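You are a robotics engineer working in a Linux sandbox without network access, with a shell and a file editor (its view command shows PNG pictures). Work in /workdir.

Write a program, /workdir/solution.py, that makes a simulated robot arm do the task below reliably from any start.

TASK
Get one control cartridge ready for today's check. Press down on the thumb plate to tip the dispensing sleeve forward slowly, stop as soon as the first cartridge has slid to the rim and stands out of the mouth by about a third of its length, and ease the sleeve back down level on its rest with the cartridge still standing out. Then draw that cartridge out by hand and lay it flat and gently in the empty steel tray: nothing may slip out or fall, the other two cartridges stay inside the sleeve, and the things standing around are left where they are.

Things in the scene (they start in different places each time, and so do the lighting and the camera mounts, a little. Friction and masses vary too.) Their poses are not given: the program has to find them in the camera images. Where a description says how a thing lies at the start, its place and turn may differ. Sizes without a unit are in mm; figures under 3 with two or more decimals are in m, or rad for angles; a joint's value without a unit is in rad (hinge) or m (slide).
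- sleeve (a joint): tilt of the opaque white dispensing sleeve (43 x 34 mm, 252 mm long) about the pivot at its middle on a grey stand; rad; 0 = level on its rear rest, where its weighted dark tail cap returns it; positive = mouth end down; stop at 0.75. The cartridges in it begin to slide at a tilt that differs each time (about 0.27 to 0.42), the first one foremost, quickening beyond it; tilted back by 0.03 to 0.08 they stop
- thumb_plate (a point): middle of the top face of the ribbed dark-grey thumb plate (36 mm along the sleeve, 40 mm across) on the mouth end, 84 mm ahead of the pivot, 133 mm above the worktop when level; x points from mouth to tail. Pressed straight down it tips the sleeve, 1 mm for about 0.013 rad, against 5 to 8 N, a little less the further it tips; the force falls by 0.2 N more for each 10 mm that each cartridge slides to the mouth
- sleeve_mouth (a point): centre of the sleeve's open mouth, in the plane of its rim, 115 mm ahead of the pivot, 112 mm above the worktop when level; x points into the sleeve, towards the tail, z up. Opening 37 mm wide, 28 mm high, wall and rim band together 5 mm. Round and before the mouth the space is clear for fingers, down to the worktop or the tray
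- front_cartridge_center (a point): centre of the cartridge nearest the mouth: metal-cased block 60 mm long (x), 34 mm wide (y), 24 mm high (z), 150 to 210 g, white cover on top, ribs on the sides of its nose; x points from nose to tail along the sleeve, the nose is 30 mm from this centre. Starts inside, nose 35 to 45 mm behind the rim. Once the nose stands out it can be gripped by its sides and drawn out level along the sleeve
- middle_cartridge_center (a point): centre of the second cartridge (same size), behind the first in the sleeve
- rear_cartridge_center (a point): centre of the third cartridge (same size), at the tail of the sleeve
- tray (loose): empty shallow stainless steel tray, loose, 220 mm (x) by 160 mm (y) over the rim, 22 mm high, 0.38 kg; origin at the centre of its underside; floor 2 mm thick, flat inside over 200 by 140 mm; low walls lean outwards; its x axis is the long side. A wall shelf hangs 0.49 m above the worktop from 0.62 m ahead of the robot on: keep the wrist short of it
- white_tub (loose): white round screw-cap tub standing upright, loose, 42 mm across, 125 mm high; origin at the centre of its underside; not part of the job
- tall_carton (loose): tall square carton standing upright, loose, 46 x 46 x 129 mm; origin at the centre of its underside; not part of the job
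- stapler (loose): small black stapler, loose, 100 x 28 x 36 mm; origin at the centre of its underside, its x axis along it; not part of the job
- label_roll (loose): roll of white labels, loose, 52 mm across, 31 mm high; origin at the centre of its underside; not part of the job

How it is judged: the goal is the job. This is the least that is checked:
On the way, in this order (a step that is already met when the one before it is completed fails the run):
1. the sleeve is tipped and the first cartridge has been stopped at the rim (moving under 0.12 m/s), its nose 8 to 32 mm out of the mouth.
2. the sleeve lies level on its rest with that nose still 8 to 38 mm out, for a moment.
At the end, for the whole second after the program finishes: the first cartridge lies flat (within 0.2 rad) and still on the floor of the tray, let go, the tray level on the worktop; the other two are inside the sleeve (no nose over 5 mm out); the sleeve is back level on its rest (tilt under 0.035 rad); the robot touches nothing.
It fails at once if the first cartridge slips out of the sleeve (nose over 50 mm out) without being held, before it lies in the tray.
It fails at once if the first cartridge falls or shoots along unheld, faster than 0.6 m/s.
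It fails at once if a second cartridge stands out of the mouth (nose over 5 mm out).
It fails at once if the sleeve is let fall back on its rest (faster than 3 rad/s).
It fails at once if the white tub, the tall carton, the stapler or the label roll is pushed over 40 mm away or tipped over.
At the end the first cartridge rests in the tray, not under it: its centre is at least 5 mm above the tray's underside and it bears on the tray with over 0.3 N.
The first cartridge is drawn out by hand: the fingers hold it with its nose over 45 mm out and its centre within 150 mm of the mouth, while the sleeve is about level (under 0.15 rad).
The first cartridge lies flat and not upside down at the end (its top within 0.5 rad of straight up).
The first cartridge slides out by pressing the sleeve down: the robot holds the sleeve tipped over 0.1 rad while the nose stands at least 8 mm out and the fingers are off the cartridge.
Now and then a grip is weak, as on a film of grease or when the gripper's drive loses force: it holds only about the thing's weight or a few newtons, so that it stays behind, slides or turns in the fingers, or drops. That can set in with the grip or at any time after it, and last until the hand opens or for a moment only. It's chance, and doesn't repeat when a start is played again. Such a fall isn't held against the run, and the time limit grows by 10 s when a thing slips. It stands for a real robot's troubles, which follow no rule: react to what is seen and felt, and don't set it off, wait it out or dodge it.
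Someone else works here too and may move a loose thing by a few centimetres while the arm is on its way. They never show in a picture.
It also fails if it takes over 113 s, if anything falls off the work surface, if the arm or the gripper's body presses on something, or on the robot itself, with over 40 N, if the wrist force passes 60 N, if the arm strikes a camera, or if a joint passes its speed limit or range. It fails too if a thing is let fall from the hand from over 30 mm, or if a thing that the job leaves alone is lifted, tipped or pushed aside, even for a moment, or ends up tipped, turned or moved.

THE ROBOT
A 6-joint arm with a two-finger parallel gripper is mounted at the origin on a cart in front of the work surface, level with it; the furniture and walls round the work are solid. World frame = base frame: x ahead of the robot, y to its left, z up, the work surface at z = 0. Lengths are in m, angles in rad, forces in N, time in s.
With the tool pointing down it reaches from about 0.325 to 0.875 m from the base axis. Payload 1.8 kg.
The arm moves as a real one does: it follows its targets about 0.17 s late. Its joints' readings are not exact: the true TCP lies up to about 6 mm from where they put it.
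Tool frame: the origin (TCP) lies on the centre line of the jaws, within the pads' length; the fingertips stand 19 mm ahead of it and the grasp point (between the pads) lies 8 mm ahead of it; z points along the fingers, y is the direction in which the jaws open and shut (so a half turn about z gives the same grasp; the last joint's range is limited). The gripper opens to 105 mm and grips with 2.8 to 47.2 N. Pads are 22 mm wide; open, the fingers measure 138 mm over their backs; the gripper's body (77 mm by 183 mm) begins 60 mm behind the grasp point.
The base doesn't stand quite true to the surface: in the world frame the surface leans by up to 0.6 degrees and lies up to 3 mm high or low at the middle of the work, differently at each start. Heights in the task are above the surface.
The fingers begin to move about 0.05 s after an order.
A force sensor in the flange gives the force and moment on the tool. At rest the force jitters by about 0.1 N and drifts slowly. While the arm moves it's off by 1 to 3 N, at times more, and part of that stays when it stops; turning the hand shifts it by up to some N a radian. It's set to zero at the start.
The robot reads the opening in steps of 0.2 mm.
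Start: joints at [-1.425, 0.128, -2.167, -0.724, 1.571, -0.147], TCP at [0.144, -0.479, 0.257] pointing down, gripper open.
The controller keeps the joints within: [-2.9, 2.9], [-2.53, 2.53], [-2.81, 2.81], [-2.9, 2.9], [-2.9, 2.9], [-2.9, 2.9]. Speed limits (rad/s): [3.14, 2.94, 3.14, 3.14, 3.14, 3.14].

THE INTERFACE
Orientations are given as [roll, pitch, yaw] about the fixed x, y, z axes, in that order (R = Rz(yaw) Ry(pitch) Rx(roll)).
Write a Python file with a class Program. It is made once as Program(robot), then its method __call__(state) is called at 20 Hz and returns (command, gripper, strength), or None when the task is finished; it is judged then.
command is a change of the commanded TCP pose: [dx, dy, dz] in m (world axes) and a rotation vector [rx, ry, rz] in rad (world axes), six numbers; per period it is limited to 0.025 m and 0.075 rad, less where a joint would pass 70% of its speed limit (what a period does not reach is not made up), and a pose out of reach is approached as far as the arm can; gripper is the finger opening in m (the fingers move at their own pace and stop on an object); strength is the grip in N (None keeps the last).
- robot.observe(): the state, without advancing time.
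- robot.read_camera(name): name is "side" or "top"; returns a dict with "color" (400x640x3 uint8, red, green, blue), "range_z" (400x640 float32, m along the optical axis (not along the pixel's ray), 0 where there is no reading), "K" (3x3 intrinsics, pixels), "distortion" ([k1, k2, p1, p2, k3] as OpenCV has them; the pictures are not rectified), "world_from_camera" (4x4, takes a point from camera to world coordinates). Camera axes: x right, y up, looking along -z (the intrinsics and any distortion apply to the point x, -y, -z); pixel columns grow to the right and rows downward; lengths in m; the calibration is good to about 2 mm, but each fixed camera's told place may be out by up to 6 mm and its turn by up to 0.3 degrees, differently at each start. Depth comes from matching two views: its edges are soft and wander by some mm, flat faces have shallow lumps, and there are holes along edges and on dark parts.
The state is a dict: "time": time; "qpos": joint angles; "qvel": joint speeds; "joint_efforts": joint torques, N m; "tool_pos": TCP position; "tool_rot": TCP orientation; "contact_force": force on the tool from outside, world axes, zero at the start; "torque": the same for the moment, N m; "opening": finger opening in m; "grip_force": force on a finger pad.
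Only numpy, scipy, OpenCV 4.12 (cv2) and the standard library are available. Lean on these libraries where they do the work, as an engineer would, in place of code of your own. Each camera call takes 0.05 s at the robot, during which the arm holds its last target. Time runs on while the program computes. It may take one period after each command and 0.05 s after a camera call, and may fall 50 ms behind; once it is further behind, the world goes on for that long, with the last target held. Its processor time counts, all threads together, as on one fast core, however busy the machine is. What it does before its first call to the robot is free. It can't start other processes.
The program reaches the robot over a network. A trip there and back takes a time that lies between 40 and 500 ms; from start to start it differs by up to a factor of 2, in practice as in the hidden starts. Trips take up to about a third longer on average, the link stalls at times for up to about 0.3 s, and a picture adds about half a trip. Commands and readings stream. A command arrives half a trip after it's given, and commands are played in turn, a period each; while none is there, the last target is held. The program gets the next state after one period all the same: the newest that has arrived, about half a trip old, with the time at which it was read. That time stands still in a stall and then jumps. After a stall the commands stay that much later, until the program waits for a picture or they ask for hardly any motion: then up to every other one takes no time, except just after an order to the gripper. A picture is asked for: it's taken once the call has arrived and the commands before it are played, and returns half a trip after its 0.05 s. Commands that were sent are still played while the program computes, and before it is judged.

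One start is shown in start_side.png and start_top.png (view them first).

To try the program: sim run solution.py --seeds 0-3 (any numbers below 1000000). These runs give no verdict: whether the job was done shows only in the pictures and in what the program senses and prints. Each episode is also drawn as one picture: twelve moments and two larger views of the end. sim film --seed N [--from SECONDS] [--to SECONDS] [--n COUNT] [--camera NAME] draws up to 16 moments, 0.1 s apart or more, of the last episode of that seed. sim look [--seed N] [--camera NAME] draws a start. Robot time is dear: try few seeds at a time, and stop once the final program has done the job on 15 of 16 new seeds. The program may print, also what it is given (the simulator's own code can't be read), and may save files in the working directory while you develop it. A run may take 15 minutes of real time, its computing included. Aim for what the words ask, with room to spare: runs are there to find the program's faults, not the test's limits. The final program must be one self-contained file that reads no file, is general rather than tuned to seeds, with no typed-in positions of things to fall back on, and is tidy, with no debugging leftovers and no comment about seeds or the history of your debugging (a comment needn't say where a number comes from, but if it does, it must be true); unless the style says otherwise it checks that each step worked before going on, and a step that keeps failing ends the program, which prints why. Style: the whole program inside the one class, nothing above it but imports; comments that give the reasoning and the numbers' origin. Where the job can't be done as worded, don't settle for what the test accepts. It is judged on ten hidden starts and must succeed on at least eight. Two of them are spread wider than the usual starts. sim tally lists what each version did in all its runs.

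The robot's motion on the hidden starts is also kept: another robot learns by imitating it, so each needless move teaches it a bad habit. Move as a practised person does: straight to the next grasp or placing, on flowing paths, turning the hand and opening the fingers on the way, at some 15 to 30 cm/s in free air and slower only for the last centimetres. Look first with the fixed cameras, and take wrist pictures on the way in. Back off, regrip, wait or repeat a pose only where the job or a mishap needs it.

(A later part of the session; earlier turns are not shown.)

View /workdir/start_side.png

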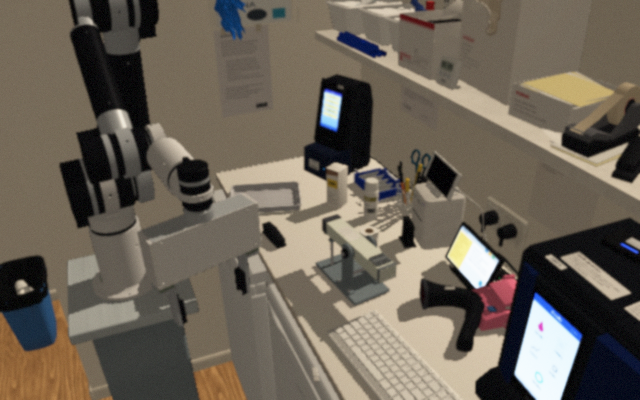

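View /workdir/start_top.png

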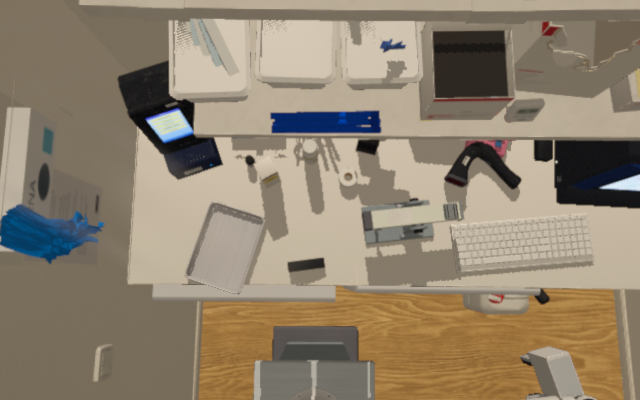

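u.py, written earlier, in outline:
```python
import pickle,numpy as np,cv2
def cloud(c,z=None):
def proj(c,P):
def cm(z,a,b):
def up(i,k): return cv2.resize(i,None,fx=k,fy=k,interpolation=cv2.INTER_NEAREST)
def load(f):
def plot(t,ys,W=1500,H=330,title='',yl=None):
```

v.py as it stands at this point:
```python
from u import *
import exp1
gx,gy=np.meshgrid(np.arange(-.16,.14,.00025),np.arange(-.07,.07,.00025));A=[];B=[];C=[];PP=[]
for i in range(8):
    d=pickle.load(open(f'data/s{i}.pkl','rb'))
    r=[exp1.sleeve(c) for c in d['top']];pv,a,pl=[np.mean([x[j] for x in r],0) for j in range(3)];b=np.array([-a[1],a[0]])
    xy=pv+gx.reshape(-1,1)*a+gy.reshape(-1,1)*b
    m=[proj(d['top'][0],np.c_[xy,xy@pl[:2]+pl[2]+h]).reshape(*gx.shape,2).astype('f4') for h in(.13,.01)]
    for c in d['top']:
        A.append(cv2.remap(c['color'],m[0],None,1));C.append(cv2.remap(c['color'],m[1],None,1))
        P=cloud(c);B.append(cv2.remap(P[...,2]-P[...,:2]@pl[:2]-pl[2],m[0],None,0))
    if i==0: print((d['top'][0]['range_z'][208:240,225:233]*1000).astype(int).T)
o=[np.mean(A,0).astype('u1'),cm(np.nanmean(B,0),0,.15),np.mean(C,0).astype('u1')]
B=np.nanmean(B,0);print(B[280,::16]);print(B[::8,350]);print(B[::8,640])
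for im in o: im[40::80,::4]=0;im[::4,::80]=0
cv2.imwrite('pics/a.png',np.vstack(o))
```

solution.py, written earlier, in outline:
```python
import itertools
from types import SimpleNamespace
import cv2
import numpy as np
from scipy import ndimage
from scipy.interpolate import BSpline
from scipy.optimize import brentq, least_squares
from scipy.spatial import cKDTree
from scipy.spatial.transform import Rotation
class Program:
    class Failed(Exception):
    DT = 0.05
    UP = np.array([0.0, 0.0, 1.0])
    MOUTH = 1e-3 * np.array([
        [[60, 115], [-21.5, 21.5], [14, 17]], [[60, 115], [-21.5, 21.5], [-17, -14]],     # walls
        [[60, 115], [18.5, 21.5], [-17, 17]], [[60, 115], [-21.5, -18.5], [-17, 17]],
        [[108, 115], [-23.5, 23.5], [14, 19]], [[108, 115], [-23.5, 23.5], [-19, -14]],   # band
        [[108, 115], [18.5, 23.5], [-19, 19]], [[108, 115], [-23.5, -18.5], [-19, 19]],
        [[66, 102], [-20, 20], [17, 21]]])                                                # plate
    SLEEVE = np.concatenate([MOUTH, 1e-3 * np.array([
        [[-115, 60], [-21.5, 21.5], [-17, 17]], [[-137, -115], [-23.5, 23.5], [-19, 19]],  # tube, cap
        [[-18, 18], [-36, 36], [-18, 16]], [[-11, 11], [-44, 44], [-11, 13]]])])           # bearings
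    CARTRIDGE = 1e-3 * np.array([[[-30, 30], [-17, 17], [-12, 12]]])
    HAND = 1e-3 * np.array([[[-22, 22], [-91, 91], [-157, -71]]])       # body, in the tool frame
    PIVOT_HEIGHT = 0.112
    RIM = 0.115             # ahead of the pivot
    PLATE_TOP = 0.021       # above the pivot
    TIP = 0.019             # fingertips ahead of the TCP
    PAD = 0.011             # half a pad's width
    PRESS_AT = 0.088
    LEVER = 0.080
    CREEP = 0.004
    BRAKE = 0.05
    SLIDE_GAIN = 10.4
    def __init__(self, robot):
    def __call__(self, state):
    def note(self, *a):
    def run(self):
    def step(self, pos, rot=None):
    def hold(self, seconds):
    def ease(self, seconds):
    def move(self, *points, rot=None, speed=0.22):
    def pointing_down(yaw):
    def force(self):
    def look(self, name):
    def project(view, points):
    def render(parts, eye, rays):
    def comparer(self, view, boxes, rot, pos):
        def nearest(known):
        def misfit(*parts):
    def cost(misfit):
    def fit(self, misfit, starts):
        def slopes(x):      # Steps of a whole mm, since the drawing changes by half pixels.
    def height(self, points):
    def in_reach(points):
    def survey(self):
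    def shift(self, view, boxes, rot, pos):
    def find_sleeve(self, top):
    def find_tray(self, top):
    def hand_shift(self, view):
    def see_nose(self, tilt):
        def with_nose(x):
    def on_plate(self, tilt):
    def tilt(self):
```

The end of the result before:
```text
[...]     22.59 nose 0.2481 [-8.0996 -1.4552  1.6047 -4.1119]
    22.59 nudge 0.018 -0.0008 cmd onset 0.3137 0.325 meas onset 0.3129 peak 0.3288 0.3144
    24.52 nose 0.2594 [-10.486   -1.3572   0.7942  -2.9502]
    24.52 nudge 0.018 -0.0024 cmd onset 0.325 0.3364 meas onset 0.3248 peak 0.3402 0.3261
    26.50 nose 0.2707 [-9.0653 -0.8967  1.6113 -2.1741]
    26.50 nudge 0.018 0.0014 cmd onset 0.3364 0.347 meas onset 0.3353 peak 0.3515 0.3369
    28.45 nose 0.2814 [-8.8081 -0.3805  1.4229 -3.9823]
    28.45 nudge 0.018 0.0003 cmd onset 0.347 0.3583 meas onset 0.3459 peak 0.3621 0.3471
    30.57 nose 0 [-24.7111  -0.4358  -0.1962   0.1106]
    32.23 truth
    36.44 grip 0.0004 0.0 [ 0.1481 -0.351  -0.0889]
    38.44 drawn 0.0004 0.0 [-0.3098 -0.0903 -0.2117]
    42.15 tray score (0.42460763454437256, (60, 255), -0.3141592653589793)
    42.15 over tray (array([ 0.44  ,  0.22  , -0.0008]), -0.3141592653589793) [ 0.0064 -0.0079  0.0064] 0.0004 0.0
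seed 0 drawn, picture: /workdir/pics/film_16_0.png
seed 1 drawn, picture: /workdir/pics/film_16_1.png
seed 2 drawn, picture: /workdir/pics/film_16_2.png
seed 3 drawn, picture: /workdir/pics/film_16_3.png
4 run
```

```bash
cd /workdir; ls data; cat > v.py <<'E'
from u import *
o=[]
for k,(A,B),(C,D) in ((37375,(6,18),(41.5,45)),(35704,(7,21),(46,50))):
    L=load(f'data/r_0.{k}.pkl')
    for a,b in((A,B),(C,D)):
        S=[v for n,v in L if n=='st' and a<v['time']<b];t=[s['time'] for s in S]
        F=np.array([s['contact_force'] for s in S])
        o.append(plot(t,F.T,H=200))
        if a==A:m=np.median(F[:,2]);o.append(plot(t,[F[:,2]],H=200,yl=(m-1.3,m+1.3)))
        o.append(plot(t,[[s['tool_pos'][2] for s in S],[s['cmd'][2] for s in S]],H=160))
cv2.imwrite('pics/a.png',np.vstack(o))
E
python3 v.py
cat > off.py <<'E'
from u import *
import solution
from scipy.spatial.transform import Rotation as Rot
class Fake:
    def __init__(s,L): s.P=[(n,v) for n,v in L if n in('top','side')];s.i=0
    def read_camera(s,n):
        while s.P[s.i][0]!=n:s.i+=1
        s.c=s.P[s.i][1];s.i+=1;return s.c
    def observe(s):return s.c['st']
def start(f,quiet=True):
    L=load(f);r=Fake(L);p=solution.Program(r);p.state=r.P[0][1]['st'];p.survey()
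    p.note=lambda *a:print(*a)
    return L,r,p
E
cat > v2.py <<'E'
from off import *
o=[]
for f,i,tilt in(('r_0.37375',4,.179),('r_0.37375',12,.27),('r_0.35704',12,.292),('e_0.38487',35,.22)):
    L,r,p=start(f'data/{f}.pkl');r.i=i;v=p.look('side');R=p.frame*Rot.from_euler('y',tilt);pv=p.pivot_seen['side']
    x,y=p.project(v,(pv+R.apply([.115,0,0]))[None])[0].astype(int);s=np.s_[y-25:y+25,x-25:x+25]
    Q=R.inv().apply(v.points.reshape(-1,3)-pv);X=Q[:,0].reshape(400,640)
    Q=Q[(abs(Q[:,1])<.012)&(abs(Q[:,0])<.16)&(abs(Q[:,2])<.06)]
    im=np.full((400,1000,3),255,'u1')
    for b in p.SLEEVE: cv2.rectangle(im,(int(500+3000*b[0,0]),int(200-3000*b[2,0])),(int(500+3000*b[0,1]),int(200-3000*b[2,1])),(0,200,0))
    for q in Q:cv2.circle(im,(int(500+3000*q[0]),int(200-3000*q[2])),1,(200,0,0),-1)
    o.append(np.hstack([up(v.color[s][...,::-1],8),up(cm(np.where(v.depth>0,X,np.nan)[s],.07,.14),8),im]))
cv2.imwrite('pics/b.png',np.vstack(o))
E
python3 v2.py
```

View /workdir/pics/a.png

View /workdir/pics/b.png

```text
e_0.35704.pkl
e_0.36071.pkl
e_0.37375.pkl
e_0.38487.pkl
r_0.35704.pkl
r_0.37375.pkl
s0.pkl
s1.pkl
s2.pkl
s3.pkl
s4.pkl
s5.pkl
s6.pkl
s7.pkl
```

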